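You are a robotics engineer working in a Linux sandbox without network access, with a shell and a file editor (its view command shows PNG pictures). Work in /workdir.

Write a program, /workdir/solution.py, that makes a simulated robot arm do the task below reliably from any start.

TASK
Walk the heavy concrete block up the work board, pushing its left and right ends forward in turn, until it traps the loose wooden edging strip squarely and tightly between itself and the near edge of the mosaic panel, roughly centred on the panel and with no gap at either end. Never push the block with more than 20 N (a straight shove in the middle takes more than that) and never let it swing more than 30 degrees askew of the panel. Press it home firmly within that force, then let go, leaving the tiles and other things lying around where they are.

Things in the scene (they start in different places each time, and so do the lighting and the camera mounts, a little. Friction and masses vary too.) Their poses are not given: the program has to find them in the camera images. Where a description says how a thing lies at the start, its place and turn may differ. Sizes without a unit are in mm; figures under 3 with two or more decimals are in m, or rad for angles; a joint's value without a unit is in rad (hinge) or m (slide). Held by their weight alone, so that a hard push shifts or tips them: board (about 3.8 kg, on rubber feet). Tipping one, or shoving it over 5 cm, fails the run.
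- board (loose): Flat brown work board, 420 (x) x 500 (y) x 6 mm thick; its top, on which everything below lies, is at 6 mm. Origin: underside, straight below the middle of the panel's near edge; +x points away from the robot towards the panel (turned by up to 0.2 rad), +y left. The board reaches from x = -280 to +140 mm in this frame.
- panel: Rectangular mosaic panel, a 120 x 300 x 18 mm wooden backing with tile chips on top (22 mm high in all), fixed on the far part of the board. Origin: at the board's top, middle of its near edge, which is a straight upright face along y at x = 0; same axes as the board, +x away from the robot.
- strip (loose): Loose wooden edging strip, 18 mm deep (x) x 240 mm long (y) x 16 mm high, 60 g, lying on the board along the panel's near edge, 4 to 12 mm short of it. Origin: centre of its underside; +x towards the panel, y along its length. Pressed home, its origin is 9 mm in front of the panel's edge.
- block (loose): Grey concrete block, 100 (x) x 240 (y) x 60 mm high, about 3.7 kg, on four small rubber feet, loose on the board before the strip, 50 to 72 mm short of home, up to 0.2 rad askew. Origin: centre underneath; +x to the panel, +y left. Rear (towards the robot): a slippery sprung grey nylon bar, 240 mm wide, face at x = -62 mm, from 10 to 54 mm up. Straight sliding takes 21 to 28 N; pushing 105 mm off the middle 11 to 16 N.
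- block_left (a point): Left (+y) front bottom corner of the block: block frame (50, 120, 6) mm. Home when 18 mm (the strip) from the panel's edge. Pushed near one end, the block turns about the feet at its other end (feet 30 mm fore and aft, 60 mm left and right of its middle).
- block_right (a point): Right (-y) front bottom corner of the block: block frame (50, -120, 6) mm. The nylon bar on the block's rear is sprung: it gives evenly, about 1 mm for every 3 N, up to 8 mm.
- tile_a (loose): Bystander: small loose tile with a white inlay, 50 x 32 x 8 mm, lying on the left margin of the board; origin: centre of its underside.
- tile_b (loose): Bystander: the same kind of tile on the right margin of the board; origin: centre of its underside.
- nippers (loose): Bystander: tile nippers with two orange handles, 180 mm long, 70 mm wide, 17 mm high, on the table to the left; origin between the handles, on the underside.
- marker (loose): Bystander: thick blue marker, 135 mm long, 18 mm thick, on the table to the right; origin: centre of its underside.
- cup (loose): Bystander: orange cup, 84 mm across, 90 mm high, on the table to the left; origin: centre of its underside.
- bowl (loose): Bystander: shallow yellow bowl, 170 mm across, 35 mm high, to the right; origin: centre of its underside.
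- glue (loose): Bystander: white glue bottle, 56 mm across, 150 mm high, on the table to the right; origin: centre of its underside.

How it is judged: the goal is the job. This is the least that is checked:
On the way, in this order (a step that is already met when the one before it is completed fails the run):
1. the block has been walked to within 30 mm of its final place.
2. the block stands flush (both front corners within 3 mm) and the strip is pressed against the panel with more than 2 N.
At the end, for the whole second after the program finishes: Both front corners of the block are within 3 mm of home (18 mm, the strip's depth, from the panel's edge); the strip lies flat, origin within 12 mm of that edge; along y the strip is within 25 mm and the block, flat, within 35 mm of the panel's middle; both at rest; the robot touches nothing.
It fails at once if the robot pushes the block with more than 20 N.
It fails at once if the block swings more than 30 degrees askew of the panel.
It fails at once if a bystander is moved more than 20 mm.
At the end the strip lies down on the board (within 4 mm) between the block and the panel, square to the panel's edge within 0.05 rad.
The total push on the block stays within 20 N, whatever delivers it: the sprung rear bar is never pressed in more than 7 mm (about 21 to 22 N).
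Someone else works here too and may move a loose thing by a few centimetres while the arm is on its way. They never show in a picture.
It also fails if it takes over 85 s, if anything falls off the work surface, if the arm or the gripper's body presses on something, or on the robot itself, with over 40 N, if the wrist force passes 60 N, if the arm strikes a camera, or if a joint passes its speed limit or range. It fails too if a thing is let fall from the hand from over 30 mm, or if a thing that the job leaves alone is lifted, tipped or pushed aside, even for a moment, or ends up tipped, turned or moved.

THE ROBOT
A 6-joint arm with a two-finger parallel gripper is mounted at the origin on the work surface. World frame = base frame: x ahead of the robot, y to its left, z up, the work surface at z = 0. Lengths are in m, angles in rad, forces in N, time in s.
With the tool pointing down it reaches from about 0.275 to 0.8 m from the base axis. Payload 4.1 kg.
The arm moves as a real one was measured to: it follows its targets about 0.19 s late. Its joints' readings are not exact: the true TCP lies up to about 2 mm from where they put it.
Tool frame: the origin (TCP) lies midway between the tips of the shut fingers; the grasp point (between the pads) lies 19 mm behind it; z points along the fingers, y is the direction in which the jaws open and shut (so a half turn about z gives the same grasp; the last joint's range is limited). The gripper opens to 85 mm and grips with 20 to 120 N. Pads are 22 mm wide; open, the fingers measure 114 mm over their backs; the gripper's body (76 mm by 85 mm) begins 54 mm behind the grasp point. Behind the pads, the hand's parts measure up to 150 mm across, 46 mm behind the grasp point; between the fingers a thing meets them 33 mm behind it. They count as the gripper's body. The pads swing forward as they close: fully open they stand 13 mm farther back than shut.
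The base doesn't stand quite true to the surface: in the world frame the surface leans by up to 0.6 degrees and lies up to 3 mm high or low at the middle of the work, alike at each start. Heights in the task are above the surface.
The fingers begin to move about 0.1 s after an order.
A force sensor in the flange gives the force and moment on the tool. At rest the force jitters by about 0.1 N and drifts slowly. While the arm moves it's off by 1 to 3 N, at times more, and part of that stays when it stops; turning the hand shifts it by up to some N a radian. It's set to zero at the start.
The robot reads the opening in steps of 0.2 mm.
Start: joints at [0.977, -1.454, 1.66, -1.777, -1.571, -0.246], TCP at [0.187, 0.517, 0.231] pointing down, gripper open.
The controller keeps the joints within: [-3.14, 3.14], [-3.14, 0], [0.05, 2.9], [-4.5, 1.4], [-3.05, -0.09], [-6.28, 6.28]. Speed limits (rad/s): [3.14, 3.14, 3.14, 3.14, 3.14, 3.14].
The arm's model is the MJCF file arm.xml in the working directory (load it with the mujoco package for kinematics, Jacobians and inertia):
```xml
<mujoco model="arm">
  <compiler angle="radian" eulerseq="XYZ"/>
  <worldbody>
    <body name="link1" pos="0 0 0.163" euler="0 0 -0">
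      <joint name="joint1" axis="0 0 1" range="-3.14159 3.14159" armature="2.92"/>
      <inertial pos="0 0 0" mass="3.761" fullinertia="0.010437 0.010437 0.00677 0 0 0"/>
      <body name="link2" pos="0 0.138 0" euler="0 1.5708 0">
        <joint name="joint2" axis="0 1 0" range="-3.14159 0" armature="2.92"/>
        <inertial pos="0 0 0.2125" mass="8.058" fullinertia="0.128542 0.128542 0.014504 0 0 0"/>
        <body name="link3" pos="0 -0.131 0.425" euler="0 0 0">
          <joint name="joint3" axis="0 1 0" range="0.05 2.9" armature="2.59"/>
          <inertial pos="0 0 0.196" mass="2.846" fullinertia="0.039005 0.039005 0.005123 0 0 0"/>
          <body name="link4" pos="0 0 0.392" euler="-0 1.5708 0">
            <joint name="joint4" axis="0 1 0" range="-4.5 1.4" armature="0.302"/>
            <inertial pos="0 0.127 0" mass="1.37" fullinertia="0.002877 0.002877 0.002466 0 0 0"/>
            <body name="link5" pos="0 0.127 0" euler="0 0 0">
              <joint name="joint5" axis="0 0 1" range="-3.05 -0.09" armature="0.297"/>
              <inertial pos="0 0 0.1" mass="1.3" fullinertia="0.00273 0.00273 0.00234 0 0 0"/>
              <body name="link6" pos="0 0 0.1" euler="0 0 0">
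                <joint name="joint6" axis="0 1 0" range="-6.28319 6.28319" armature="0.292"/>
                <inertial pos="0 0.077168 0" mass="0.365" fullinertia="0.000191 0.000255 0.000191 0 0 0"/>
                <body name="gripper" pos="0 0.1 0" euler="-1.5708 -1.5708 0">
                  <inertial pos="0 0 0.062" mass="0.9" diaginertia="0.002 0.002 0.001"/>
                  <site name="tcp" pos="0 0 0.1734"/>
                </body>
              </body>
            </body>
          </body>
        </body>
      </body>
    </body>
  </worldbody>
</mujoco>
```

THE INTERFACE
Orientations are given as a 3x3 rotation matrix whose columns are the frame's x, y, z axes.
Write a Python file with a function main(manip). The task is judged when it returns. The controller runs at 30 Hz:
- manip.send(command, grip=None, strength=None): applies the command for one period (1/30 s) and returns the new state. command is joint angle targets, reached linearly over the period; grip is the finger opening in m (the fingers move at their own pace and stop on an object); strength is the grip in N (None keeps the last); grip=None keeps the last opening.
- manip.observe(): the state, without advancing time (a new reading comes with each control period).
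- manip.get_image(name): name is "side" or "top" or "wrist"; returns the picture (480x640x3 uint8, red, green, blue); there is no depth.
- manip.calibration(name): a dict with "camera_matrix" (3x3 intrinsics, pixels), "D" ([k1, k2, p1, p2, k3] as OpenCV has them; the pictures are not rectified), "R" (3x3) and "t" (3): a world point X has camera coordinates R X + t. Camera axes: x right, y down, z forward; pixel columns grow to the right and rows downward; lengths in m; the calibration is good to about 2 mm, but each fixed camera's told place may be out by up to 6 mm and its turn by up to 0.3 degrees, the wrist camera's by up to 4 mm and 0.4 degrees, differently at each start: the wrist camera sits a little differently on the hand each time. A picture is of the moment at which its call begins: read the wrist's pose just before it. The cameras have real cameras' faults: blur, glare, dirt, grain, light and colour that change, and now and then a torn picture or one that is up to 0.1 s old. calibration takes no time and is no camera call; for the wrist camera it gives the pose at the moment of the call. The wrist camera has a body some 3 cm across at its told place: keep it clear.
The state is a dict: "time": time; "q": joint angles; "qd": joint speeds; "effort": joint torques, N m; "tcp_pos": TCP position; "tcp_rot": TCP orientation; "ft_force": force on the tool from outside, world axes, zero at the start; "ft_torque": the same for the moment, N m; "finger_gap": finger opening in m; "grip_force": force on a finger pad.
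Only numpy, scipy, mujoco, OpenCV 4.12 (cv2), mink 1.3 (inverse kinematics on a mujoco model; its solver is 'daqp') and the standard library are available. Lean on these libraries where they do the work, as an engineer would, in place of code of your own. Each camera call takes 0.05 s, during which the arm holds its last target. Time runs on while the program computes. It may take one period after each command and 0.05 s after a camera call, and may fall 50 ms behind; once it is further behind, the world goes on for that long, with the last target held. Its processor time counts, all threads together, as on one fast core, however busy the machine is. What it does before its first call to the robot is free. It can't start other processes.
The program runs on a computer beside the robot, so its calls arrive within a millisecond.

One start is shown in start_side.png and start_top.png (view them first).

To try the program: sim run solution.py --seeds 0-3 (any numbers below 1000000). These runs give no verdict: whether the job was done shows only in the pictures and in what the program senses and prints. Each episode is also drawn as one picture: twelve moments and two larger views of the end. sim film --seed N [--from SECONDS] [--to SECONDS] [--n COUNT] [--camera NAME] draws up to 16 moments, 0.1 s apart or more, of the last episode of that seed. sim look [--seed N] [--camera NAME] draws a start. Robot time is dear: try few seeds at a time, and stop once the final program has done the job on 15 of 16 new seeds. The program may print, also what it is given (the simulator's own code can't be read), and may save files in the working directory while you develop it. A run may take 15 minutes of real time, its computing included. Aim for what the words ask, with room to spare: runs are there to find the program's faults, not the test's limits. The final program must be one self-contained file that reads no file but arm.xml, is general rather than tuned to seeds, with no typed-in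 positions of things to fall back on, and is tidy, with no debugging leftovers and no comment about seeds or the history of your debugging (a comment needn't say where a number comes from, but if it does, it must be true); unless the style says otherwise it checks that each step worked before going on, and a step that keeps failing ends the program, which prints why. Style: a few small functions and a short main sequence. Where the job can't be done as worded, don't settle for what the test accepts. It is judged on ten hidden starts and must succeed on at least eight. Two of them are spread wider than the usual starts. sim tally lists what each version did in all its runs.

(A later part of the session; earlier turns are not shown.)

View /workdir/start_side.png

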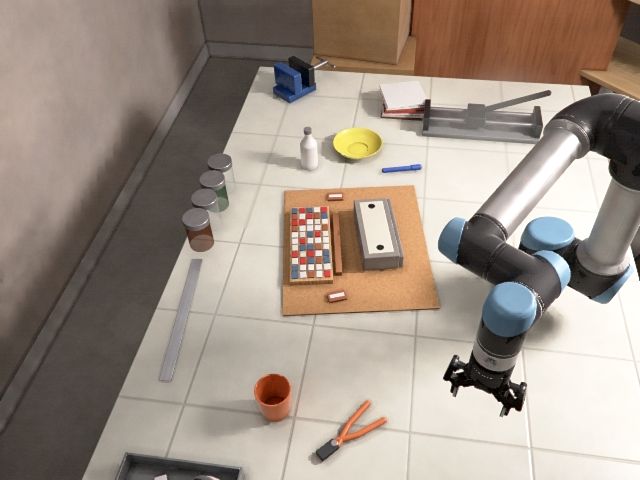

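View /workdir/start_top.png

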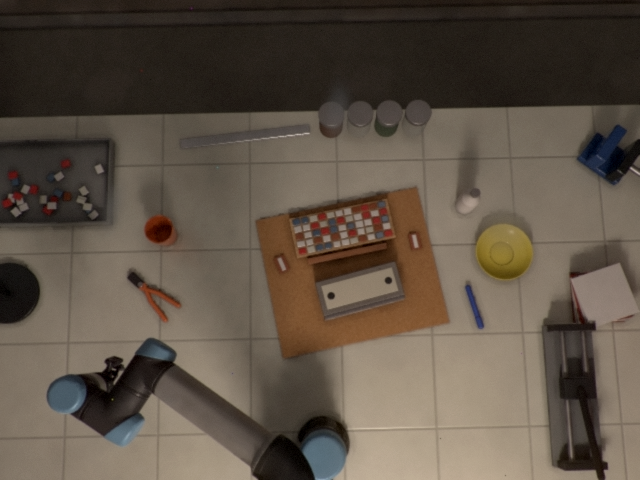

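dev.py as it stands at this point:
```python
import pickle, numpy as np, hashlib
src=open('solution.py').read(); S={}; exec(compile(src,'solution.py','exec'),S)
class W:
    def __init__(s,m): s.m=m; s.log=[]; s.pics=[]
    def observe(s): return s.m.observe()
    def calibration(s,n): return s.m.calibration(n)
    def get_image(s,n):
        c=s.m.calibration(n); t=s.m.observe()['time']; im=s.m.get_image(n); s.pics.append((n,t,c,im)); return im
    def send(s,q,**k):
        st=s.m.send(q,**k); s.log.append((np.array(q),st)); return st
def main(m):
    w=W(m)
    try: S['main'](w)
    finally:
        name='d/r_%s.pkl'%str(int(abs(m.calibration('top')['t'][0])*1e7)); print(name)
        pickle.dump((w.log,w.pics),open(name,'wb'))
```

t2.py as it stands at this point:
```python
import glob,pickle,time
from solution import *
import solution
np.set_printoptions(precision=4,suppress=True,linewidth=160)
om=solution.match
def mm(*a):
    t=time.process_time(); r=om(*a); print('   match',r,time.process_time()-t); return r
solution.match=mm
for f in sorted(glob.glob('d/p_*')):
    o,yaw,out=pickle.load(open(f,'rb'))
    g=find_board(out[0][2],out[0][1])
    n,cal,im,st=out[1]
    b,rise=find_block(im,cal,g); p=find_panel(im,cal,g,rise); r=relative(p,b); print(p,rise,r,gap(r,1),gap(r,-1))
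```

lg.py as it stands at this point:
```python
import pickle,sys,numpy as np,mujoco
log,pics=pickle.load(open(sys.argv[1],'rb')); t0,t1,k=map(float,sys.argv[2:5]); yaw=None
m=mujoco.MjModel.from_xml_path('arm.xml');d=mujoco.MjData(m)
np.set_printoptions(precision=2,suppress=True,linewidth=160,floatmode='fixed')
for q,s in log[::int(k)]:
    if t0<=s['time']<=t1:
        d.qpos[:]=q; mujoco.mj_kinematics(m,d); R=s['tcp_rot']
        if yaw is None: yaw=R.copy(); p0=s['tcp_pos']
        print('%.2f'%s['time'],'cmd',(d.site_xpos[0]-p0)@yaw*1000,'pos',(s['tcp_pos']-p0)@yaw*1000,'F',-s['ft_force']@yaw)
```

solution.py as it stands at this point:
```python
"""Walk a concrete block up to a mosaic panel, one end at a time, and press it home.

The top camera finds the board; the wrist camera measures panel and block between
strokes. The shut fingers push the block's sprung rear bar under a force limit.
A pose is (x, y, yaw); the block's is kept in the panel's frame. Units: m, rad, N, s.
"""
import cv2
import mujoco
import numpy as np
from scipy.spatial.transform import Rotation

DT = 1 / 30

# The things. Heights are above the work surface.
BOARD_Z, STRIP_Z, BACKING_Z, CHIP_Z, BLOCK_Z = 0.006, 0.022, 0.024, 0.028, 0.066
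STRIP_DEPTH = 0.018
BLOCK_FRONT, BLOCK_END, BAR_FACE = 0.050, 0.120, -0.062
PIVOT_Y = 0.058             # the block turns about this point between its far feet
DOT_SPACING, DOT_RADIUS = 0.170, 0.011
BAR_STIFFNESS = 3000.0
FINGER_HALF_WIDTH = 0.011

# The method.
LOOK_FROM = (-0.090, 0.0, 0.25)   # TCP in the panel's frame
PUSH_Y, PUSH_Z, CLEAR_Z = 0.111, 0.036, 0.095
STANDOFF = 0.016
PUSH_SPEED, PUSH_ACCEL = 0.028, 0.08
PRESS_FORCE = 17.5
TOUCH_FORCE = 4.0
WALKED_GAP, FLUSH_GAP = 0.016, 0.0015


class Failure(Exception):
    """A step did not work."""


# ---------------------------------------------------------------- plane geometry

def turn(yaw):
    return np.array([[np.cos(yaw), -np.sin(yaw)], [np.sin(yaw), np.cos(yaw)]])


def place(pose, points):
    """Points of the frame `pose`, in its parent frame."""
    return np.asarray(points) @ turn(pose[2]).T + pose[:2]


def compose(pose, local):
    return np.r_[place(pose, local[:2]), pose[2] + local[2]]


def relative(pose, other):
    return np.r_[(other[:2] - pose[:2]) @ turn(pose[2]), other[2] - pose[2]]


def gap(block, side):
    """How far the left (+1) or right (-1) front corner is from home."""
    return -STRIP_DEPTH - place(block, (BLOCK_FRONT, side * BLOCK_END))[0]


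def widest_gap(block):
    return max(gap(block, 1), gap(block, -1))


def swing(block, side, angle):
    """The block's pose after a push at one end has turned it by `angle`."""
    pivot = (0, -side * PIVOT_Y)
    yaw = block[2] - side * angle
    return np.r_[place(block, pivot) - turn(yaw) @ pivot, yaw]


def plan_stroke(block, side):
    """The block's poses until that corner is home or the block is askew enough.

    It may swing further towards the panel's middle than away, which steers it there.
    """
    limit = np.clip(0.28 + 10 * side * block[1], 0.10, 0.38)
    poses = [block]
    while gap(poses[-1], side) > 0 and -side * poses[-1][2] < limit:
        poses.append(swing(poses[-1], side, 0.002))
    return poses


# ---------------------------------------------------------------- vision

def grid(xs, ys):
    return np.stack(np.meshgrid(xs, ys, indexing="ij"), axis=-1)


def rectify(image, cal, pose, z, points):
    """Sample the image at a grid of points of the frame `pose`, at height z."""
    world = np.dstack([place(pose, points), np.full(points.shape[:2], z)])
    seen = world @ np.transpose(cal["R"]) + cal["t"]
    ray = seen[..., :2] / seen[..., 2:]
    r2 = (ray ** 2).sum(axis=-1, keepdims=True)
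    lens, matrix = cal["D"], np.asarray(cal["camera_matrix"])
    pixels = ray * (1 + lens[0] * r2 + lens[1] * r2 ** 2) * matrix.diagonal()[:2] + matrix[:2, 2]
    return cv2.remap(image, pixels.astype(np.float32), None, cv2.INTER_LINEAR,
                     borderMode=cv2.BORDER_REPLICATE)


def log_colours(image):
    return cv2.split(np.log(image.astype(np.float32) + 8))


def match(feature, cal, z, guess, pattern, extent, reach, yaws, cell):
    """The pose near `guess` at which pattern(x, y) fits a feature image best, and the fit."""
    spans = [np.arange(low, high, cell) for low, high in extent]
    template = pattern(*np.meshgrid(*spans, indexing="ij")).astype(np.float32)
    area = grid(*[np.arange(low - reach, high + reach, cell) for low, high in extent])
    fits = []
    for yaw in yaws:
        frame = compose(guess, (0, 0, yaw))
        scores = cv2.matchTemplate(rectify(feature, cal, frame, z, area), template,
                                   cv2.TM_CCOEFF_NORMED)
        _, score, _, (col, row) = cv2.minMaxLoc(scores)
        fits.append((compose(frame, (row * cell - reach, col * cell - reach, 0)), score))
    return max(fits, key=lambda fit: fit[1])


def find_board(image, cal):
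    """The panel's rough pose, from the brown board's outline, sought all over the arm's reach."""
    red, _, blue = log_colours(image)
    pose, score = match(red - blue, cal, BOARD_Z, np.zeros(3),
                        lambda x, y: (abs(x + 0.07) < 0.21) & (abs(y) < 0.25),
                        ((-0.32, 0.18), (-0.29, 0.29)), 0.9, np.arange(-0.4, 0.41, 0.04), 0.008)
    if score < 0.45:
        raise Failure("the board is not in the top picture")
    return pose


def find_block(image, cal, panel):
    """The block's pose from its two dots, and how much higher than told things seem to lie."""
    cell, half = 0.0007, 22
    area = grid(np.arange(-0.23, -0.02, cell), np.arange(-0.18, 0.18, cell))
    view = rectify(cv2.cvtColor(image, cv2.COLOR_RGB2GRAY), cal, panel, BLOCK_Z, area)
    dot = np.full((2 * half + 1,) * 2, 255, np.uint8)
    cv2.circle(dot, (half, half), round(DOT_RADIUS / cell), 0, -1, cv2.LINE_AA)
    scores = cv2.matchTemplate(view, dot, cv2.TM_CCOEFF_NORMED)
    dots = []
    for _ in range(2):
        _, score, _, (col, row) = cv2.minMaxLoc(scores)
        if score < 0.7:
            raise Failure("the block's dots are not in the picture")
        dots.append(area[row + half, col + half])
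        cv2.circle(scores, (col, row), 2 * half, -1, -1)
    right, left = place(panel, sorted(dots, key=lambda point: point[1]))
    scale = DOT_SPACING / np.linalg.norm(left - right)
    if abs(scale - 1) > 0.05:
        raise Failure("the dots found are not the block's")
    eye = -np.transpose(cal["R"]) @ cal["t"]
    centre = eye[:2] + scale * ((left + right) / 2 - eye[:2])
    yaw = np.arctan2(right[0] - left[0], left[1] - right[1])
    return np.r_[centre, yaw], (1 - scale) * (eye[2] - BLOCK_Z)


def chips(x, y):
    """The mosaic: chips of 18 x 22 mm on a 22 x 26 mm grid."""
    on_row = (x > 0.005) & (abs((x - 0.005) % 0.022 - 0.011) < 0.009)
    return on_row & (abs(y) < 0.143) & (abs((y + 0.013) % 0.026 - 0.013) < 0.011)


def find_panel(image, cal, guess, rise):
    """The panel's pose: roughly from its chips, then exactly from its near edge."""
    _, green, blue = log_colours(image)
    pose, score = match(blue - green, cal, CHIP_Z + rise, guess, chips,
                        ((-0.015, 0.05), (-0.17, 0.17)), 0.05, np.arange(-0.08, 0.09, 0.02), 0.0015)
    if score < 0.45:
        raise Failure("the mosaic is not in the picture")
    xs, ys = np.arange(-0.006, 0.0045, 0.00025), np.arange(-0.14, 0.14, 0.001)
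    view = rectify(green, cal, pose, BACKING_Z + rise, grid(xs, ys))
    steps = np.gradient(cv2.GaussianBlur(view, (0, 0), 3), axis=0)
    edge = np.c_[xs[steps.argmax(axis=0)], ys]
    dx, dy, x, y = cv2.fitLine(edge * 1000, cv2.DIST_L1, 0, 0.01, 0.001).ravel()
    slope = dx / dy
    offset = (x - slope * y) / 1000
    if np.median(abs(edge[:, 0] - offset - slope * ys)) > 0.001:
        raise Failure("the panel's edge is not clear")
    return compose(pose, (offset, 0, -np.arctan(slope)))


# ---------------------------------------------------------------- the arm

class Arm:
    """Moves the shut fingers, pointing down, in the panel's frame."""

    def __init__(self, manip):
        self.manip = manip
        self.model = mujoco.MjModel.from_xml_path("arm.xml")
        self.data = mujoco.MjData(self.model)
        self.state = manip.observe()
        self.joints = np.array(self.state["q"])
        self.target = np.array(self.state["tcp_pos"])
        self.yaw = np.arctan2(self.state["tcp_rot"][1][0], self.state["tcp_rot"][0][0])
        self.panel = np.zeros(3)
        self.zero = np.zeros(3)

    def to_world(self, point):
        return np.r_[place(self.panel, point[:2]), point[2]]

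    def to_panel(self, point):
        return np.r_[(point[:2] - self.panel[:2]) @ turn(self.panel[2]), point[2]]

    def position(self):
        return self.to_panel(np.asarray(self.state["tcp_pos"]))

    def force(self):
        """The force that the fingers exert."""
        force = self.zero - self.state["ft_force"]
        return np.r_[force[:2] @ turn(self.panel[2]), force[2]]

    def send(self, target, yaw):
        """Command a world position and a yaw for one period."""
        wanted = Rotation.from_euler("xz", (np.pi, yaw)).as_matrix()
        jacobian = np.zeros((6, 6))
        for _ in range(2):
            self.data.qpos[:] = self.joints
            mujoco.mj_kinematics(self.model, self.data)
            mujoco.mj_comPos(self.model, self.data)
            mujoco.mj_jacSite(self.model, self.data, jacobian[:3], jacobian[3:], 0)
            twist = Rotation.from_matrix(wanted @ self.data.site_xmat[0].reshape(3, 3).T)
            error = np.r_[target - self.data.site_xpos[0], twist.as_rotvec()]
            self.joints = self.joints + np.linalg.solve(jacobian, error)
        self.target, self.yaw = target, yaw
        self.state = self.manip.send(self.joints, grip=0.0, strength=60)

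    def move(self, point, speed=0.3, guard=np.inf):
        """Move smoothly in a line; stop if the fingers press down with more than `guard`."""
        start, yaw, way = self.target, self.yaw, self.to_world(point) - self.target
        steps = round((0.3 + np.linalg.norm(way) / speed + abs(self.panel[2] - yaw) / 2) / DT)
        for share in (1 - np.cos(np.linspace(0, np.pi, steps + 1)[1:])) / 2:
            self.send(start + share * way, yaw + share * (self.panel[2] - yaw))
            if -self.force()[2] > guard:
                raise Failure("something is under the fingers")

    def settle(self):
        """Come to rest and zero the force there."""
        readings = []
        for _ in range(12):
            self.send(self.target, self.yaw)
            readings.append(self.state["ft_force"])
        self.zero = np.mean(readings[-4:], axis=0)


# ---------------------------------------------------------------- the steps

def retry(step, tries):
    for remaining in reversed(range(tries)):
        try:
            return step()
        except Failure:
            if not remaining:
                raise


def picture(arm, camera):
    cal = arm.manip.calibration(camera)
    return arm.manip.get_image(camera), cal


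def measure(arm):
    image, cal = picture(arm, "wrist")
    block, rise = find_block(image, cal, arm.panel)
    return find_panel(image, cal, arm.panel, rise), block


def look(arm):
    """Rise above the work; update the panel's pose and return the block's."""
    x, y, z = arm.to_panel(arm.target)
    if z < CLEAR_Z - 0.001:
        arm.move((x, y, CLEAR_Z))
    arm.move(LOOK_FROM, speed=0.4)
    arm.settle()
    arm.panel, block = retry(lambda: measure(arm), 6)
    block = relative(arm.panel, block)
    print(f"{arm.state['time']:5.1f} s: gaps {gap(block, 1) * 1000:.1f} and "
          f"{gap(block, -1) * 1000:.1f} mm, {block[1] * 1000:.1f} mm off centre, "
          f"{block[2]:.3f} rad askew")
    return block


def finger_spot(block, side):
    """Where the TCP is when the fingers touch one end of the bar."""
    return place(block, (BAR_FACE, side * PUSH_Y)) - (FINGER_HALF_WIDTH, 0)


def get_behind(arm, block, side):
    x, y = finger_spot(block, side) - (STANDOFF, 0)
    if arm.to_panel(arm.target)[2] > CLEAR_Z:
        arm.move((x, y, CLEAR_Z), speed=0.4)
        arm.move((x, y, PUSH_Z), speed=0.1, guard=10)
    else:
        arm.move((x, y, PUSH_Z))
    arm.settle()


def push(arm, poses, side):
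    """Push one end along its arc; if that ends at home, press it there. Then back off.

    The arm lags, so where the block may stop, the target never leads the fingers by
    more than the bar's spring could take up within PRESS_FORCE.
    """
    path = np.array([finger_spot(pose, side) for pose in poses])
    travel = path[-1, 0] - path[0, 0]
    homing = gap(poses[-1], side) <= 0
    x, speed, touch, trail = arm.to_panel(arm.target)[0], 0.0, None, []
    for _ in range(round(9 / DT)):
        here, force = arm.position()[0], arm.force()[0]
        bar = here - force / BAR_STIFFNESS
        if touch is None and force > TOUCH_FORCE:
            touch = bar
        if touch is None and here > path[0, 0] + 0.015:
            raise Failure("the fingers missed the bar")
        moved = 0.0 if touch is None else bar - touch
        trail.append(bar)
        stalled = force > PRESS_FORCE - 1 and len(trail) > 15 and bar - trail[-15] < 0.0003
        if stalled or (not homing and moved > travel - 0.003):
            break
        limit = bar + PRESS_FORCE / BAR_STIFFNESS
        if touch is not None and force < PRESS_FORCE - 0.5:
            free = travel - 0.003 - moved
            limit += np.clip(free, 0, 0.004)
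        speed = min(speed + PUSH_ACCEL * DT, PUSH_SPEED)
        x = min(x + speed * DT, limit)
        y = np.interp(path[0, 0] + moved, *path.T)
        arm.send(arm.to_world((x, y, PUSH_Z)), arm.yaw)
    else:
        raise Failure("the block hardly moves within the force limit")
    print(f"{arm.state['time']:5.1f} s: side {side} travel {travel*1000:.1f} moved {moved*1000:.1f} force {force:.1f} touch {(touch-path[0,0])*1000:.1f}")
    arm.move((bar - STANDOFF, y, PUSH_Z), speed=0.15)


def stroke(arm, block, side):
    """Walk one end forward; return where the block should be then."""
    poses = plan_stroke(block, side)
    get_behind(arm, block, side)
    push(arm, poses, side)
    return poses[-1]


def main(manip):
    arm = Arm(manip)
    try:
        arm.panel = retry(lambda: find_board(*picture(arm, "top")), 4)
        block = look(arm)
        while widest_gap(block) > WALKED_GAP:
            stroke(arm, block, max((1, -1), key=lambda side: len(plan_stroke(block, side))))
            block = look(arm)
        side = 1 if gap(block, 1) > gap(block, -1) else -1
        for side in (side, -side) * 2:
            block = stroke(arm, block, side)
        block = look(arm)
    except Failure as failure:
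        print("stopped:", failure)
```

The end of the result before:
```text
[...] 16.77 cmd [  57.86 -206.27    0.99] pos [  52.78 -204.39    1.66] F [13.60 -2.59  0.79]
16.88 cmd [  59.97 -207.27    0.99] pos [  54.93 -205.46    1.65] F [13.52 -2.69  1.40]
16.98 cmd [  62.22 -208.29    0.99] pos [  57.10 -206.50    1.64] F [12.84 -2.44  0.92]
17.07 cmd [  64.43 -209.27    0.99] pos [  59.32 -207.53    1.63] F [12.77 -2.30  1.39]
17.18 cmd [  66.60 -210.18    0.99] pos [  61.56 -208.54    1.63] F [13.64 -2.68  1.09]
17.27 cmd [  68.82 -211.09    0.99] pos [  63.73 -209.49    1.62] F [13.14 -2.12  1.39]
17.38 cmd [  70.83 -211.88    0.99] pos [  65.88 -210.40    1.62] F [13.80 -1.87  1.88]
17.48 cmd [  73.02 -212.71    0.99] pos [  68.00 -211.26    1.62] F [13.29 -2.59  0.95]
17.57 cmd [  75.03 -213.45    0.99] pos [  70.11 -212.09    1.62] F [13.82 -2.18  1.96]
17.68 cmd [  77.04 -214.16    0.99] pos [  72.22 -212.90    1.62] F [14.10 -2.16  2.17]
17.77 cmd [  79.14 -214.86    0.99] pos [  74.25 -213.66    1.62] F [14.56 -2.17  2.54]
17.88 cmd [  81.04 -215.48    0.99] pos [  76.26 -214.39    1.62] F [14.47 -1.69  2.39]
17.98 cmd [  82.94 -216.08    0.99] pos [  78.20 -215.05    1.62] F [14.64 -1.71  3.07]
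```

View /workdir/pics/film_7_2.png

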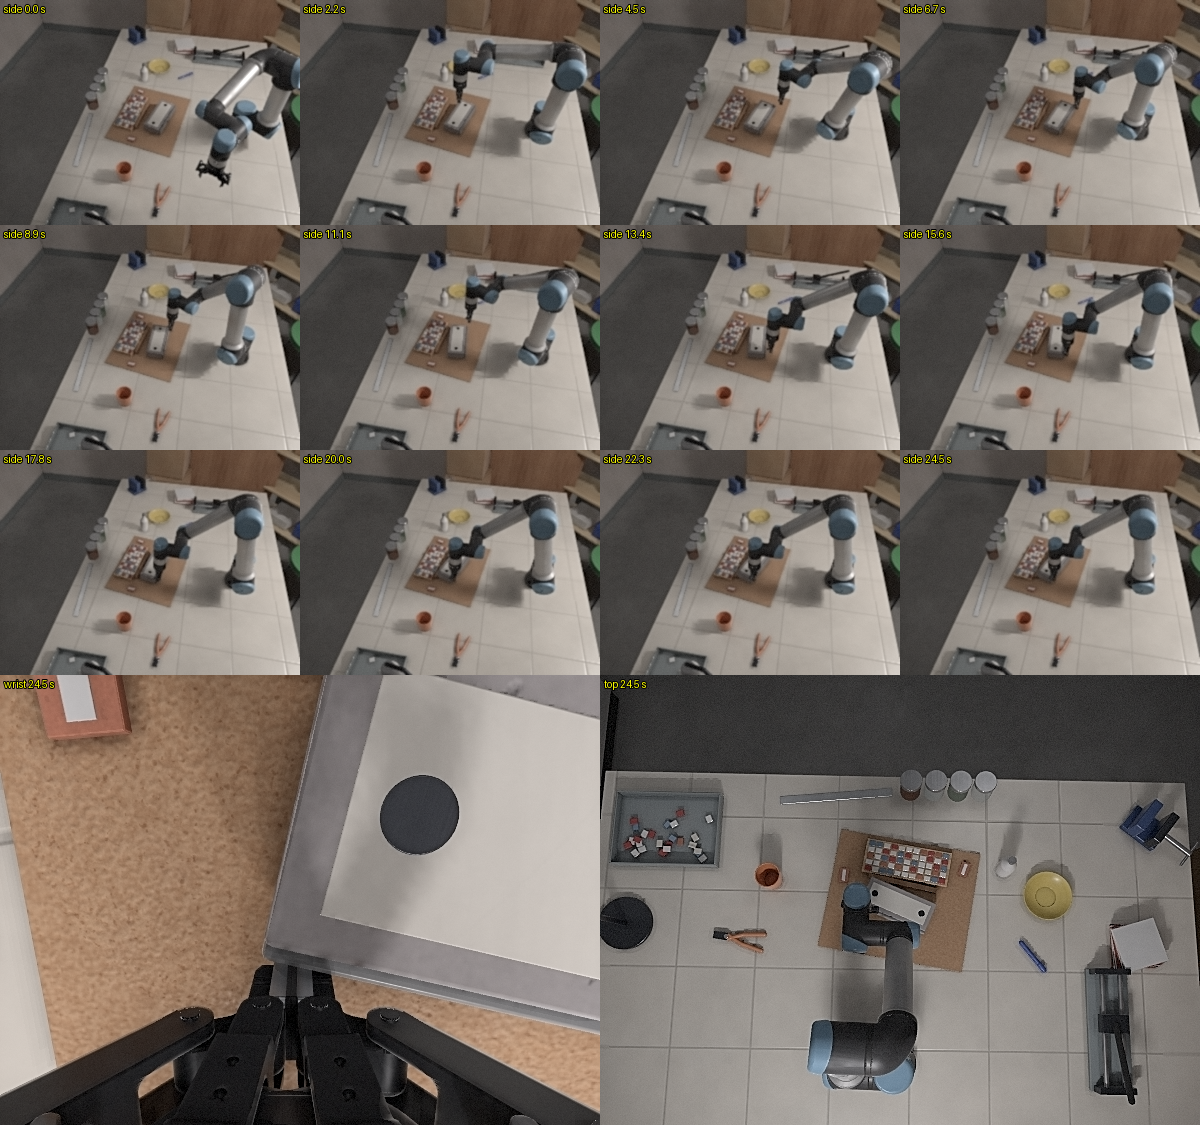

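```bash
cd /workdir; cat > ed.py <<'E'
import re
s=open('solution.py').read()
def sub(a,b,new):
    global s
    i=s.index(a); j=s.index(b,i) if b else len(s); s=s[:i]+new+s[j:]
sub('BAR_STIFFNESS =','class Failure','''FINGER_HALF_WIDTH = 0.011
STIFFNESS = 2500.0          # the bar's spring and the fingers in series

# The method.
LOOK_FROM = (-0.090, 0.0, 0.25)   # TCP in the panel's frame
TILT = 0.12                 # the fingertips lead, so they touch the bar low down
PUSH_Y, PUSH_Z, CLEAR_Z = 0.111, 0.032, 0.11
STANDOFF = 0.016
PUSH_SPEED, PUSH_ACCEL = 0.024, 0.08
TOUCH_FORCE, PRESS_FORCE = 5.0, 17.5
LAG_PERIODS = 11            # the arm is about at the mean of this many last targets
WALKED_GAP, FLUSH_GAP = 0.016, 0.0015


''')
sub('def find_block','    scale = DOT','''def find_dot(image, cal, guess, reach):
    """Where one of the black dots on the block is, near the pose `guess`."""
    pose, score = match(log_colours(image)[1], cal, BLOCK_Z, guess,
                        lambda x, y: np.hypot(x, y) > DOT_RADIUS,
                        ((-0.015, 0.0151),) * 2, reach, [0], 0.0005)
    if score < 0.7:
        raise Failure("a dot of the block is not where it should be")
    return pose[:2]


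def find_block(image, cal, panel):
    """The block's pose, and from its apparent size how much higher than told things lie."""
    left, right = (find_dot(image, cal, compose(panel, (-0.125, y, 0)), 0.085) for y in (0.09, -0.09))
''')
s=s.replace('Rotation.from_euler("xz", (np.pi, yaw))','Rotation.from_euler("xyz", (np.pi, -TILT, yaw))')
s=s.replace('''        self.panel = np.zeros(3)
''','''        self.tilt = 0.0
        self.panel = np.zeros(3)
''').replace('-TILT, yaw))','-self.tilt, yaw))').replace('''        wanted = Rot''','''        self.tilt = min(self.tilt + 0.1 * DT, TILT)
        wanted = Rot''')
sub('def get_behind','def stroke','''def get_behind(arm, block, side):
    """Bring the fingers behind one end of the bar; from above, only if it is still there."""
    x, y = finger_spot(block, side) - (STANDOFF, 0)
    if arm.to_panel(arm.target)[2] > CLEAR_Z:
        arm.move((x, y, CLEAR_Z), speed=0.4)
        arm.settle()
        dot = compose(compose(arm.panel, block), (0, side * DOT_SPACING / 2, 0))
        retry(lambda: find_dot(*picture(arm, "wrist"), dot, 0.007), 3)
        arm.move((x, y, PUSH_Z), speed=0.12, guard=10)
    else:
        arm.move((x, y, PUSH_Z))
    arm.settle()


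def push(arm, poses, side):
    """Push one end along its arc, and press it if that ends at home. Returns how far it went.

    The arm lags, so wherever the block may stop, the target leads the fingers by no
    more than the bar's spring can take up within PRESS_FORCE.
    """
    path = np.array([finger_spot(pose, side) for pose in poses])
    travel = path[-1, 0] - path[0, 0]
    homing = gap(poses[-1], side) <= 0
    x, y, z = arm.to_panel(arm.target)
    targets, bars, speed, touch, moved = [x] * LAG_PERIODS, [], 0.0, None, 0.0
    while len(bars) * DT < 12:
        force = arm.force()
        load = np.linalg.norm(force)
        bars.append(arm.position()[0] - force[0] / STIFFNESS)
        if touch is None and force[0] > TOUCH_FORCE:
            touch = bars[-1]
        if touch is None and bars[-1] > path[0, 0] + 0.015:
            raise Failure("the fingers missed the bar")
        lead = (PRESS_FORCE - load) / STIFFNESS
        if touch is not None:
            moved = bars[-1] - touch
            stalled = load > PRESS_FORCE - 0.5 and np.ptp(bars[-15:]) < 0.0004
            if stalled or (not homing and moved > travel - 0.003):
                print(f"{arm.state['time']:5.1f} s: side {side} travel {travel*1000:.1f} moved {moved*1000:.1f} force {force.round(1)} touch {(touch-path[0,0])*1000:.1f}")
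                return moved
            lead += np.clip(min(travel - 0.004 - moved, 2 * lead), 0, 0.003)
            z -= 0.0002 * force[2] * DT     # shed any up or down drag on the bar
        speed = min(speed + PUSH_ACCEL * DT, PUSH_SPEED)
        x = min(x + speed * DT, np.mean(targets[-LAG_PERIODS:]) + lead)
        y = np.interp(path[0, 0] + moved, *path.T)
        targets.append(x)
        arm.send(arm.to_world((x, y, z)), arm.yaw)
    raise Failure("the block hardly moves within the force limit")


''')
sub('def stroke','def main','''def stroke(arm, block, side):
    """Walk one end forward and back off. Returns the expected pose and how far that end went."""
    poses = plan_stroke(block, side)
    get_behind(arm, block, side)
    try:
        return poses[-1], push(arm, poses, side)
    finally:
        arm.move(arm.to_panel(arm.target) - (STANDOFF + PRESS_FORCE / STIFFNESS, 0, 0), speed=0.15)


''')
s=s.replace("block = stroke(arm, block, side)","block, moved = stroke(arm, block, side)").replace("(side, -side) * 2","(side, -side) * 3")
open('solution.py','w').write(s)
E
python ed.py; sed -i 's/^solution.match=mm/solution.match=mm/' t2.py; python t2.py | grep -v "0.1[56]....\+$" ; sim run dev.py --seeds 1-2
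```

```text
   match (array([ 0.6225, -0.0511,  0.04  ]), 0.6314931511878967) 0.18076086000000002
   match (array([0.494 , 0.0213, 0.04  ]), 0.9513099789619446) 0.017085140000000054
   match (array([ 0.4983, -0.1482,  0.04  ]), 0.9448041915893555) 0.014996870000000051
   match (array([ 0.6175, -0.0502,  0.02  ]), 0.707101583480835) 0.028068329999999975
[ 0.6175 -0.0502  0.02  ] -0.0008948878867830427 [-0.1218 -0.0108  0.0053] 0.05447728098641981 0.05321687125686428
   match (array([ 0.6092, -0.0305, -0.18  ]), 0.6918210983276367) 0.027385250000000028
[ 0.6097 -0.0306 -0.18  ] -0.0023226089722793793 [-0.1325  0.0047 -0.1437] 0.04785315926244273 0.08221957710740056
   match (array([0.668 , 0.1477, 0.2   ]), 0.6456086039543152) 0.1455812700000001
   match (array([0.5269, 0.1793, 0.2   ]), 0.958782970905304) 0.01647855999999992
   match (array([0.5574, 0.0135, 0.2   ]), 0.9601683020591736) 0.016740610000000045
   match (array([0.6629, 0.131 , 0.18  ]), 0.6797477602958679) 0.030762200000000073
[0.6649 0.1313 0.1704] -0.0027539176473394367 [-0.1277 -0.0138  0.0118] 0.061113034001455124 0.058290628409585
   match (array([ 0.6913,  0.0753, -0.18  ]), 0.7457599639892578) 0.030134520000000053
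[ 0.6908  0.0754 -0.1766] -0.006476969881422805 [-0.1187  0.002  -0.0134] 0.049110519654963616 0.05232086186099445
seed 1: ran (61.14 s, 0.14 s of it while the program computed)
  peaks (forces smoothed over 0.04 s; joint_speed as a share of its limit): {'wrist_N': 17.71, 'joint_speed': 0.33}
  printed:
      2.7 s: gaps 60.7 and 58.2 mm, -15.2 mm off centre, 0.011 rad askew
     10.6 s: side -1 travel 62.5 moved 61.3 force [16.8  1.8 -2.1] touch 6.3
     12.8 s: gaps 92.3 and -0.5 mm, -12.1 mm off centre, 0.397 rad askew
     21.1 s: side 1 travel 80.0 moved 83.1 force [16.8  2.7 -2.8] touch 0.4
     23.3 s: gaps -0.7 and 38.5 mm, -8.0 mm off centre, -0.164 rad askew
     29.8 s: side -1 travel 35.3 moved 35.9 force [17.1 -3.  -2.4] touch 5.3
     32.1 s: gaps 15.9 and -0.5 mm, -7.5 mm off centre, 0.068 rad askew
     37.5 s: side 1 travel 15.1 moved 15.8 force [16.3  5.3 -1.8] touch 3.2
     41.0 s: side -1 travel 4.7 moved 0.3 force [16.1  1.3 -6.4] touch 4.6
     44.8 s: side 1 travel 1.7 moved 0.2 force [16.2  0.9 -5.1] touch 5.2
     49.6 s: side -1 travel 0.7 moved 6.3 force [16.4  4.8 -1.5] touch 0.6
     53.9 s: side 1 travel 0.0 moved 2.1 force [16.8 -3.6 -2.1] touch 1.4
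     57.5 s: side -1 travel 0.0 moved 0.2 force [16.1 -0.  -5.6] touch 4.9
     59.7 s: gaps -0.7 and 1.0 mm, -8.7 mm off centre, -0.007 rad askew
    d/r_141256.pkl
seed 2: ran (69.11 s, 0.17 s of it while the program computed)
  peaks (forces smoothed over 0.04 s; joint_speed as a share of its limit): {'wrist_N': 17.3, 'joint_speed': 0.34}
  printed:
      3.1 s: gaps 47.9 and 82.1 mm, 5.3 mm off centre, -0.143 rad askew
     10.1 s: side -1 travel 63.1 moved 60.2 force [11.3 -0.1 -0.6] touch 6.2
     12.3 s: gaps 76.7 and 20.5 mm, 4.6 mm off centre, 0.236 rad askew
     20.4 s: side 1 travel 71.9 moved 74.2 force [17.1  1.4 -2.1] touch 3.1
     22.6 s: gaps -0.8 and 55.6 mm, 4.2 mm off centre, -0.237 rad askew
     29.7 s: side -1 travel 50.1 moved 51.8 force [16.7 -2.3 -2.7] touch 5.0
     31.9 s: gaps 24.1 and -0.5 mm, 2.7 mm off centre, 0.103 rad askew
     37.7 s: side 1 travel 22.7 moved 22.6 force [16.3  4.8 -2.7] touch 3.9
     39.9 s: gaps -0.1 and 9.9 mm, 2.1 mm off centre, -0.042 rad askew
     45.3 s: side -1 travel 9.4 moved 9.4 force [16.4 -4.3 -2.5] touch 6.3
     49.9 s: side 1 travel 3.4 moved 3.9 force [17.  -0.8 -2.6] touch 3.1
     54.1 s: side -1 travel 1.4 moved 1.6 force [16.7  0.3 -3.3] touch 6.2
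     57.7 s: side 1 travel 0.3 moved -0.2 force [16.6 -0.2 -4.8] touch 3.5
     61.9 s: side -1 travel 0.0 moved 0.3 force [17.1  1.5 -2.6] touch 5.9
     65.5 s: side 1 travel 0.0 moved -0.3 force [16.4 -0.6 -5.2] touch 3.5
     67.7 s: gaps -0.6 and 0.2 mm, 1.6 mm off centre, -0.003 rad askew
    d/r_209659.pkl
seed 1 drawn, picture: /workdir/pics/film_9_1.png
seed 2 drawn, picture: /workdir/pics/film_9_2.png
2 run
```

```bash
cd /workdir; sed -i 's/if yaw is None: yaw=R.copy();/if yaw is None: a=np.arctan2(R[1,0],R[0,0]); yaw=np.array([[np.cos(a),-np.sin(a),0],[np.sin(a),np.cos(a),0],[0,0,1]]);/' lg.py; python lg.py d/r_141256.pkl 38.9 41.6 2;echo; python lg.py d/r_141256.pkl 46.2 50.2 2; echo; python lg.py d/r_141256.pkl 16 21.2 3
```

View /workdir/pics/film_9_1.png

```text
38.90 cmd [ -2.36 -35.00  -0.07] pos [0.00 0.00 0.00] F [ 4.17 -0.00  1.07]
38.97 cmd [ -2.56 -39.52  -0.08] pos [ -0.81 -14.31  -0.03] F [4.11 0.15 0.05]
39.03 cmd [ -2.58 -40.09  -0.08] pos [ -1.48 -25.14  -0.06] F [ 4.26 -0.84  0.04]
39.10 cmd [ -2.58 -40.09  -0.08] pos [ -1.96 -32.18  -0.07] F [ 3.94 -0.68 -0.73]
39.17 cmd [ -2.58 -40.09  -0.08] pos [ -2.26 -36.09  -0.08] F [ 4.28 -0.58  0.48]
39.23 cmd [ -2.58 -40.09  -0.08] pos [ -2.41 -38.12  -0.08] F [ 4.12 -0.74  0.36]
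39.30 cmd [ -2.58 -40.09  -0.08] pos [ -2.50 -39.13  -0.08] F [ 4.10 -0.60 -0.01]
39.37 cmd [ -2.58 -40.09  -0.08] pos [ -2.54 -39.62  -0.08] F [ 3.78 -0.35  0.16]
39.43 cmd [ -2.50 -40.09  -0.08] pos [ -2.57 -39.86  -0.08] F [ 3.77 -0.74  0.02]
39.50 cmd [ -2.05 -40.09  -0.08] pos [ -2.56 -39.98  -0.08] F [ 4.53 -0.52  0.29]
39.57 cmd [ -1.25 -40.09  -0.08] pos [ -2.43 -40.02  -0.08] F [ 4.18 -0.94  0.14]
39.63 cmd [ -0.10 -40.09  -0.08] pos [ -2.07 -40.03  -0.07] F [ 3.76 -0.61  0.04]
39.70 cmd [  1.42 -40.09  -0.08] pos [ -1.44 -40.07  -0.08] F [ 4.15 -0.94 -0.00]
39.77 cmd [  3.02 -40.09  -0.08] pos [ -0.50 -40.08  -0.08] F [ 4.07 -0.93  0.35]
39.83 cmd [  4.62 -40.09  -0.08] pos [  0.75 -40.09  -0.07] F [ 4.66 -0.82  0.60]
39.90 cmd [  6.22 -40.09  -0.08] pos [  2.16 -40.10  -0.06] F [ 5.14 -0.49  0.16]
39.97 cmd [  7.82 -40.09  -0.08] pos [  3.65 -40.10  -0.07] F [ 4.28 -0.49  0.25]
40.03 cmd [  9.42 -40.09  -0.08] pos [  5.20 -40.09  -0.07] F [ 3.56 -0.03  0.34]
40.10 cmd [ 11.02 -40.09  -0.08] pos [  6.78 -40.10  -0.07] F [ 4.40  0.03 -0.10]
40.17 cmd [ 12.62 -40.09  -0.08] pos [  8.37 -40.10  -0.07] F [ 4.32 -0.67 -0.18]
40.23 cmd [ 14.22 -40.09  -0.08] pos [  9.96 -40.09  -0.06] F [ 4.57 -1.21 -0.48]
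40.30 cmd [ 15.82 -40.08  -0.08] pos [ 11.56 -40.09  -0.07] F [ 4.35 -0.42  0.58]
40.37 cmd [ 17.42 -40.08  -0.08] pos [ 13.16 -40.09  -0.07] F [ 4.57 -0.47  0.28]
40.43 cmd [ 19.02 -40.08  -0.08] pos [ 14.76 -40.09  -0.07] F [ 4.13 -0.77  0.06]
40.50 cmd [ 20.62 -40.08  -0.08] pos [ 16.35 -40.09  -0.07] F [ 4.07 -0.38 -0.11]
40.57 cmd [ 22.22 -40.08  -0.08] pos [ 17.95 -40.09  -0.07] F [ 4.03 -0.28  0.03]
40.63 cmd [ 23.82 -40.08  -0.08] pos [ 19.42 -40.11  -0.14] F [ 7.18  0.04 -1.43]
40.70 cmd [ 25.42 -40.08  -0.06] pos [ 20.79 -40.13  -0.24] F [10.90  0.09 -2.39]
40.77 cmd [ 26.25 -40.08  -0.03] pos [ 22.15 -40.17  -0.35] F [14.26 -0.48 -3.49]
40.83 cmd [ 26.20 -40.10   0.03] pos [ 23.37 -40.19  -0.44] F [17.21 -0.34 -4.84]
40.90 cmd [ 26.18 -40.13   0.09] pos [ 24.15 -40.21  -0.50] F [18.72 -0.11 -5.86]
40.97 cmd [ 26.05 -40.11   0.18] pos [ 24.57 -40.23  -0.49] F [20.00  0.10 -6.40]
41.03 cmd [ 26.15 -40.18   0.26] pos [ 24.76 -40.24  -0.47] F [20.11  0.64 -6.34]
41.10 cmd [ 25.01 -40.18   0.26] pos [ 24.80 -40.24  -0.43] F [20.55  0.24 -5.73]
41.17 cmd [ 21.82 -40.19   0.26] pos [ 24.59 -40.31  -0.40] F [19.26  0.46 -5.23]
41.23 cmd [ 17.21 -40.19   0.26] pos [ 23.54 -40.23  -0.40] F [16.59 -0.26 -3.34]
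41.30 cmd [ 12.09 -40.19   0.26] pos [ 21.47 -40.18  -0.29] F [10.68 -0.98 -0.42]
41.37 cmd [  7.48 -40.19   0.26] pos [ 18.46 -40.14  -0.06] F [ 4.13 -0.06 -0.47]
41.43 cmd [  4.29 -40.19   0.26] pos [ 14.70 -40.22   0.23] F [ 4.41 -0.76 -0.35]
41.50 cmd [  3.15 -40.19   0.26] pos [ 10.67 -40.23   0.27] F [ 3.49 -0.39 -0.08]
41.57 cmd [  3.13 -37.94   0.26] pos [  7.43 -40.19   0.27] F [ 4.03 -0.42 -0.59]

46.23 cmd [ -1.50 -30.23  -0.08] pos [0.00 0.00 0.00] F [ 3.95 -0.23 -0.31]
46.30 cmd [ -1.56 -32.50  -0.09] pos [ -0.51 -12.62  -0.04] F [4.01 0.31 0.20]
46.37 cmd [ -1.56 -32.50  -0.09] pos [ -0.93 -21.55  -0.07] F [3.58 0.61 0.80]
46.43 cmd [ -1.56 -32.50  -0.09] pos [ -1.22 -26.86  -0.09] F [ 4.44 -0.35  0.25]
46.50 cmd [ -1.56 -32.50  -0.09] pos [ -1.39 -29.68  -0.09] F [ 4.62 -0.36  0.12]
46.57 cmd [ -1.56 -32.50  -0.09] pos [ -1.47 -31.12  -0.09] F [3.94 0.17 0.62]
46.63 cmd [ -1.56 -32.50  -0.09] pos [ -1.52 -31.82  -0.09] F [ 4.49 -0.10  0.54]
46.70 cmd [ -1.56 -32.50  -0.09] pos [ -1.54 -32.16  -0.09] F [ 4.32 -0.10  0.04]
46.77 cmd [ -1.29 -32.50  -0.09] pos [ -1.55 -32.34  -0.09] F [ 3.91 -0.42  0.12]
46.83 cmd [ -0.67 -32.50  -0.09] pos [ -1.49 -32.42  -0.09] F [ 3.95 -0.12  0.23]
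46.90 cmd [  0.31 -32.50  -0.09] pos [ -1.25 -32.40  -0.08] F [ 3.61 -0.62  0.39]
46.97 cmd [  1.64 -32.50  -0.09] pos [ -0.77 -32.46  -0.08] F [ 4.35 -0.12 -0.08]
47.03 cmd [  3.24 -32.50  -0.09] pos [  0.01 -32.49  -0.08] F [ 4.25 -0.62 -0.08]
47.10 cmd [  4.84 -32.50  -0.09] pos [  1.12 -32.50  -0.08] F [ 4.08 -0.71  0.41]
47.17 cmd [  6.44 -32.49  -0.09] pos [  2.46 -32.50  -0.07] F [ 4.23 -0.79  0.31]
47.23 cmd [  8.04 -32.49  -0.09] pos [  3.92 -32.50  -0.08] F [ 4.22 -0.10  0.29]
47.30 cmd [  9.64 -32.49  -0.09] pos [  5.45 -32.50  -0.08] F [ 4.67 -0.11  0.52]
47.37 cmd [ 11.24 -32.49  -0.09] pos [  7.01 -32.50  -0.08] F [ 4.28 -0.20  0.08]
47.43 cmd [ 12.84 -32.49  -0.09] pos [  8.60 -32.50  -0.08] F [ 4.41  0.20 -0.41]
47.50 cmd [ 14.44 -32.49  -0.09] pos [ 10.19 -32.50  -0.07] F [ 3.96 -0.08 -0.48]
47.57 cmd [ 16.04 -32.49  -0.09] pos [ 11.79 -32.50  -0.07] F [ 4.04 -0.05 -0.11]
47.63 cmd [ 17.64 -32.49  -0.09] pos [ 13.38 -32.50  -0.08] F [4.15 0.01 0.19]
47.70 cmd [ 19.24 -32.49  -0.09] pos [ 14.98 -32.50  -0.08] F [ 3.97 -0.39 -0.02]
47.77 cmd [ 20.84 -32.49  -0.09] pos [ 16.42 -32.52  -0.16] F [ 7.51 -0.63 -1.62]
47.83 cmd [ 22.44 -32.49  -0.09] pos [ 17.79 -32.55  -0.26] F [11.23 -0.27 -3.26]
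47.90 cmd [ 22.31 -32.49  -0.04] pos [ 19.13 -32.58  -0.37] F [14.43  0.03 -4.25]
47.97 cmd [ 22.48 -32.56   0.03] pos [ 20.10 -32.60  -0.46] F [16.88  0.10 -4.89]
48.03 cmd [ 22.45 -32.53   0.11] pos [ 20.68 -32.62  -0.48] F [18.29  0.13 -6.44]
48.10 cmd [ 22.70 -32.54   0.19] pos [ 21.01 -32.63  -0.46] F [19.07 -0.10 -6.38]
48.17 cmd [ 22.93 -32.54   0.28] pos [ 21.21 -32.65  -0.42] F [19.52  0.33 -6.43]
48.23 cmd [ 23.07 -32.59   0.37] pos [ 21.37 -32.64  -0.40] F [19.66  0.06 -6.11]
48.30 cmd [ 23.00 -32.55   0.45] pos [ 21.51 -32.65  -0.36] F [19.45  0.73 -5.09]
48.37 cmd [ 24.12 -32.74   0.51] pos [ 21.76 -32.88  -0.22] F [16.50  2.84 -2.58]
48.43 cmd [ 25.03 -32.74   0.55] pos [ 22.05 -32.94  -0.20] F [17.70  2.67 -2.33]
48.50 cmd [ 24.79 -32.74   0.59] pos [ 22.58 -32.96  -0.21] F [18.54  2.14 -2.86]
48.57 cmd [ 25.09 -32.74   0.63] pos [ 23.08 -33.09  -0.15] F [16.86  4.69 -1.19]
48.63 cmd [ 26.47 -32.73   0.65] pos [ 23.49 -33.14  -0.09] F [17.10  3.91 -0.24]
48.70 cmd [ 26.45 -32.73   0.65] pos [ 23.95 -33.16  -0.11] F [17.71  3.67 -0.67]
48.77 cmd [ 26.58 -32.73   0.67] pos [ 24.43 -33.17  -0.12] F [18.87  3.57 -1.57]
48.83 cmd [ 26.77 -32.73   0.69] pos [ 24.83 -33.21  -0.10] F [17.15  4.32 -0.52]
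48.90 cmd [ 28.37 -32.73   0.70] pos [ 25.26 -33.16  -0.04] F [15.64  3.80  0.04]
48.97 cmd [ 28.88 -32.73   0.70] pos [ 25.76 -33.14  -0.07] F [17.34  4.31 -0.28]
49.03 cmd [ 28.78 -32.73   0.72] pos [ 26.40 -33.14  -0.10] F [19.09  4.16 -1.35]
49.10 cmd [ 29.04 -32.73   0.74] pos [ 26.91 -33.20  -0.07] F [18.50  4.60 -1.08]
49.17 cmd [ 29.13 -32.73   0.76] pos [ 27.13 -33.20  -0.09] F [18.90  4.63 -1.30]
49.23 cmd [ 29.31 -32.73   0.78] pos [ 27.36 -33.20  -0.09] F [19.62  4.18 -1.55]
49.30 cmd [ 29.50 -32.73   0.80] pos [ 27.56 -33.20  -0.08] F [20.28  4.58 -1.65]
49.37 cmd [ 29.43 -32.73   0.83] pos [ 27.73 -33.20  -0.09] F [20.37  4.70 -1.29]
49.43 cmd [ 29.44 -32.73   0.85] pos [ 27.81 -33.20  -0.08] F [20.64  5.07 -1.46]
49.50 cmd [ 29.32 -32.73   0.87] pos [ 27.86 -33.20  -0.07] F [20.86  4.64 -1.33]
49.57 cmd [ 29.70 -32.73   0.89] pos [ 27.86 -33.20  -0.07] F [20.69  4.65 -1.25]
49.63 cmd [ 28.56 -32.73   0.89] pos [ 27.90 -33.19  -0.05] F [21.10  4.73 -1.17]
49.70 cmd [ 25.37 -32.73   0.89] pos [ 27.75 -33.26  -0.03] F [20.33  5.37 -0.68]
49.77 cmd [ 20.75 -32.74   0.89] pos [ 26.73 -33.19  -0.05] F [17.33  5.22  0.65]
49.83 cmd [ 15.64 -32.74   0.89] pos [ 24.71 -33.07   0.08] F [11.77  2.78  2.40]
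49.90 cmd [ 11.03 -32.74   0.89] pos [ 21.84 -32.83   0.43] F [ 4.75 -0.28 -0.23]
49.97 cmd [  7.83 -32.74   0.89] pos [ 18.21 -32.81   0.82] F [ 4.34 -0.82 -0.34]
50.03 cmd [  6.70 -32.74   0.89] pos [ 14.20 -32.78   0.89] F [ 3.70 -1.00  0.22]
50.10 cmd [  6.62 -30.47   0.88] pos [ 10.97 -32.75   0.90] F [ 3.95 -0.27 -0.09]
50.17 cmd [  6.38 -23.75   0.85] pos [  8.95 -32.20   0.91] F [ 4.04  0.09 -0.30]

16.07 cmd [ 4.16  0.00 -0.01] pos [0.00 0.00 0.00] F [ 4.84 -0.27  0.28]
16.17 cmd [ 6.56  0.00 -0.01] pos [ 2.34 -0.00 -0.00] F [ 4.18 -0.59  0.00]
16.27 cmd [ 8.96  0.00 -0.01] pos [ 4.71  0.00 -0.00] F [ 4.57 -1.14  0.32]
16.37 cmd [11.36  0.00 -0.01] pos [ 7.11  0.00 -0.00] F [ 4.50 -0.02  0.21]
16.47 cmd [13.76  0.00 -0.01] pos [ 9.51 -0.00 -0.00] F [ 4.26 -0.41  0.42]
16.57 cmd [16.16  0.00 -0.01] pos [11.76  0.05 -0.08] F [ 7.81 -1.41 -0.29]
16.67 cmd [18.56  0.00  0.01] pos [13.69  0.22 -0.37] F [13.38 -2.74 -2.29]
16.77 cmd [20.29  0.00  0.07] pos [15.58  0.38 -0.65] F [18.93 -2.99 -3.67]
16.87 cmd [18.07  1.12  0.14] pos [17.20  0.03 -0.71] F [15.36  0.77 -1.23]
16.97 cmd [20.47  2.34  0.16] pos [17.31  0.39 -0.64] F [14.87  4.12 -0.08]
17.07 cmd [22.87  3.34  0.16] pos [18.39  1.37 -0.58] F [14.57  2.26  0.85]
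17.17 cmd [25.27  3.82  0.16] pos [20.10  2.39 -0.65] F [16.57  0.76 -0.73]
17.27 cmd [27.25  5.16  0.18] pos [22.19  3.35 -0.69] F [17.63  0.63 -1.14]
17.37 cmd [29.33  6.99  0.20] pos [24.32  4.43 -0.67] F [16.83  0.48 -0.26]
17.47 cmd [31.56  8.59  0.22] pos [26.37  5.88 -0.67] F [16.70  0.25 -0.98]
17.57 cmd [33.96 10.68  0.24] pos [28.59  7.48 -0.63] F [16.59  0.60 -0.31]
17.67 cmd [36.36 12.57  0.25] pos [30.93  9.23 -0.60] F [15.73  0.93  0.59]
17.77 cmd [38.76 14.66  0.23] pos [33.33 11.05 -0.57] F [14.99  1.20  0.84]
17.87 cmd [41.16 16.57  0.22] pos [35.78 12.94 -0.55] F [13.12  1.98  1.04]
17.97 cmd [43.56 18.30  0.20] pos [38.22 14.83 -0.54] F [13.06  2.49  1.94]
18.07 cmd [45.96 20.06  0.17] pos [40.66 16.69 -0.54] F [12.62  2.75  1.73]
18.17 cmd [48.36 21.67  0.14] pos [43.08 18.44 -0.55] F [12.77  3.66  1.44]
18.27 cmd [50.76 23.05  0.12] pos [45.50 20.13 -0.57] F [12.43  3.64  1.74]
18.37 cmd [53.16 24.45  0.09] pos [47.90 21.68 -0.59] F [12.89  3.27  1.00]
18.47 cmd [55.56 25.61  0.07] pos [50.29 23.14 -0.61] F [13.67  3.15  0.67]
18.57 cmd [57.96 26.89  0.07] pos [52.67 24.48 -0.64] F [14.19  2.58  0.48]
18.67 cmd [60.36 28.15  0.06] pos [55.04 25.76 -0.66] F [13.70  2.47  0.36]
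18.77 cmd [62.76 29.22  0.06] pos [57.42 27.02 -0.67] F [13.98  1.46  0.19]
18.87 cmd [65.16 30.30  0.06] pos [59.81 28.25 -0.68] F [14.38  2.05 -0.42]
18.97 cmd [67.56 31.44  0.08] pos [62.20 29.43 -0.68] F [14.60  1.97 -0.13]
19.07 cmd [69.96 32.43  0.09] pos [64.59 30.56 -0.67] F [15.07  1.72 -0.08]
19.17 cmd [72.36 33.53  0.10] pos [66.99 31.65 -0.67] F [15.50  1.48 -0.64]
19.27 cmd [74.76 34.59  0.11] pos [69.38 32.70 -0.66] F [14.95  1.25 -0.08]
19.37 cmd [77.16 35.51  0.12] pos [71.76 33.74 -0.66] F [14.50  1.11  0.02]
19.47 cmd [79.56 36.41  0.12] pos [74.16 34.75 -0.66] F [15.29  1.48 -0.22]
19.57 cmd [81.96 37.31  0.13] pos [76.56 35.72 -0.65] F [15.21  0.86 -0.25]
19.67 cmd [84.36 38.08  0.15] pos [78.95 36.63 -0.65] F [16.01  0.22 -0.35]
19.77 cmd [86.76 38.85  0.16] pos [81.34 37.49 -0.65] F [15.71  0.60  0.36]
19.87 cmd [89.16 39.68  0.17] pos [83.72 38.31 -0.64] F [15.39  0.46  0.15]
19.97 cmd [91.56 40.43  0.17] pos [86.12 39.14 -0.64] F [15.22 -0.29 -0.35]
20.07 cmd [93.96 41.11  0.18] pos [88.53 39.93 -0.63] F [16.33  0.02 -0.21]
20.17 cmd [94.44 41.81  0.19] pos [90.88 40.67 -0.62] F [15.30 -0.64  0.01]
20.27 cmd [95.62 42.37  0.19] pos [92.41 41.31 -0.60] F [14.82  0.64  0.50]
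20.37 cmd [97.10 42.68  0.19] pos [93.58 41.83 -0.60] F [14.60  1.40  0.58]
20.47 cmd [98.49 43.04  0.17] pos [94.92 42.29 -0.59] F [14.40  1.69  0.65]
20.57 cmd [99.64 43.04  0.17] pos [96.29 42.67 -0.59] F [14.45  1.52 -0.02]
20.67 cmd [100.81  43.04   0.18] pos [97.53 42.93 -0.60] F [14.86  1.00 -0.29]
20.77 cmd [101.20  43.04   0.21] pos [98.64 42.99 -0.65] F [17.84  1.97 -2.12]
20.87 cmd [101.17  43.04   0.26] pos [99.37 42.97 -0.68] F [19.19  2.40 -2.35]
20.97 cmd [101.47  43.04   0.31] pos [99.61 42.97 -0.68] F [19.53  2.14 -2.55]
21.07 cmd [101.51  43.04   0.37] pos [99.82 42.96 -0.65] F [20.26  2.24 -2.69]
21.17 cmd [101.18  43.04   0.41] pos [99.94 42.95 -0.64] F [20.40  2.44 -2.47]
```

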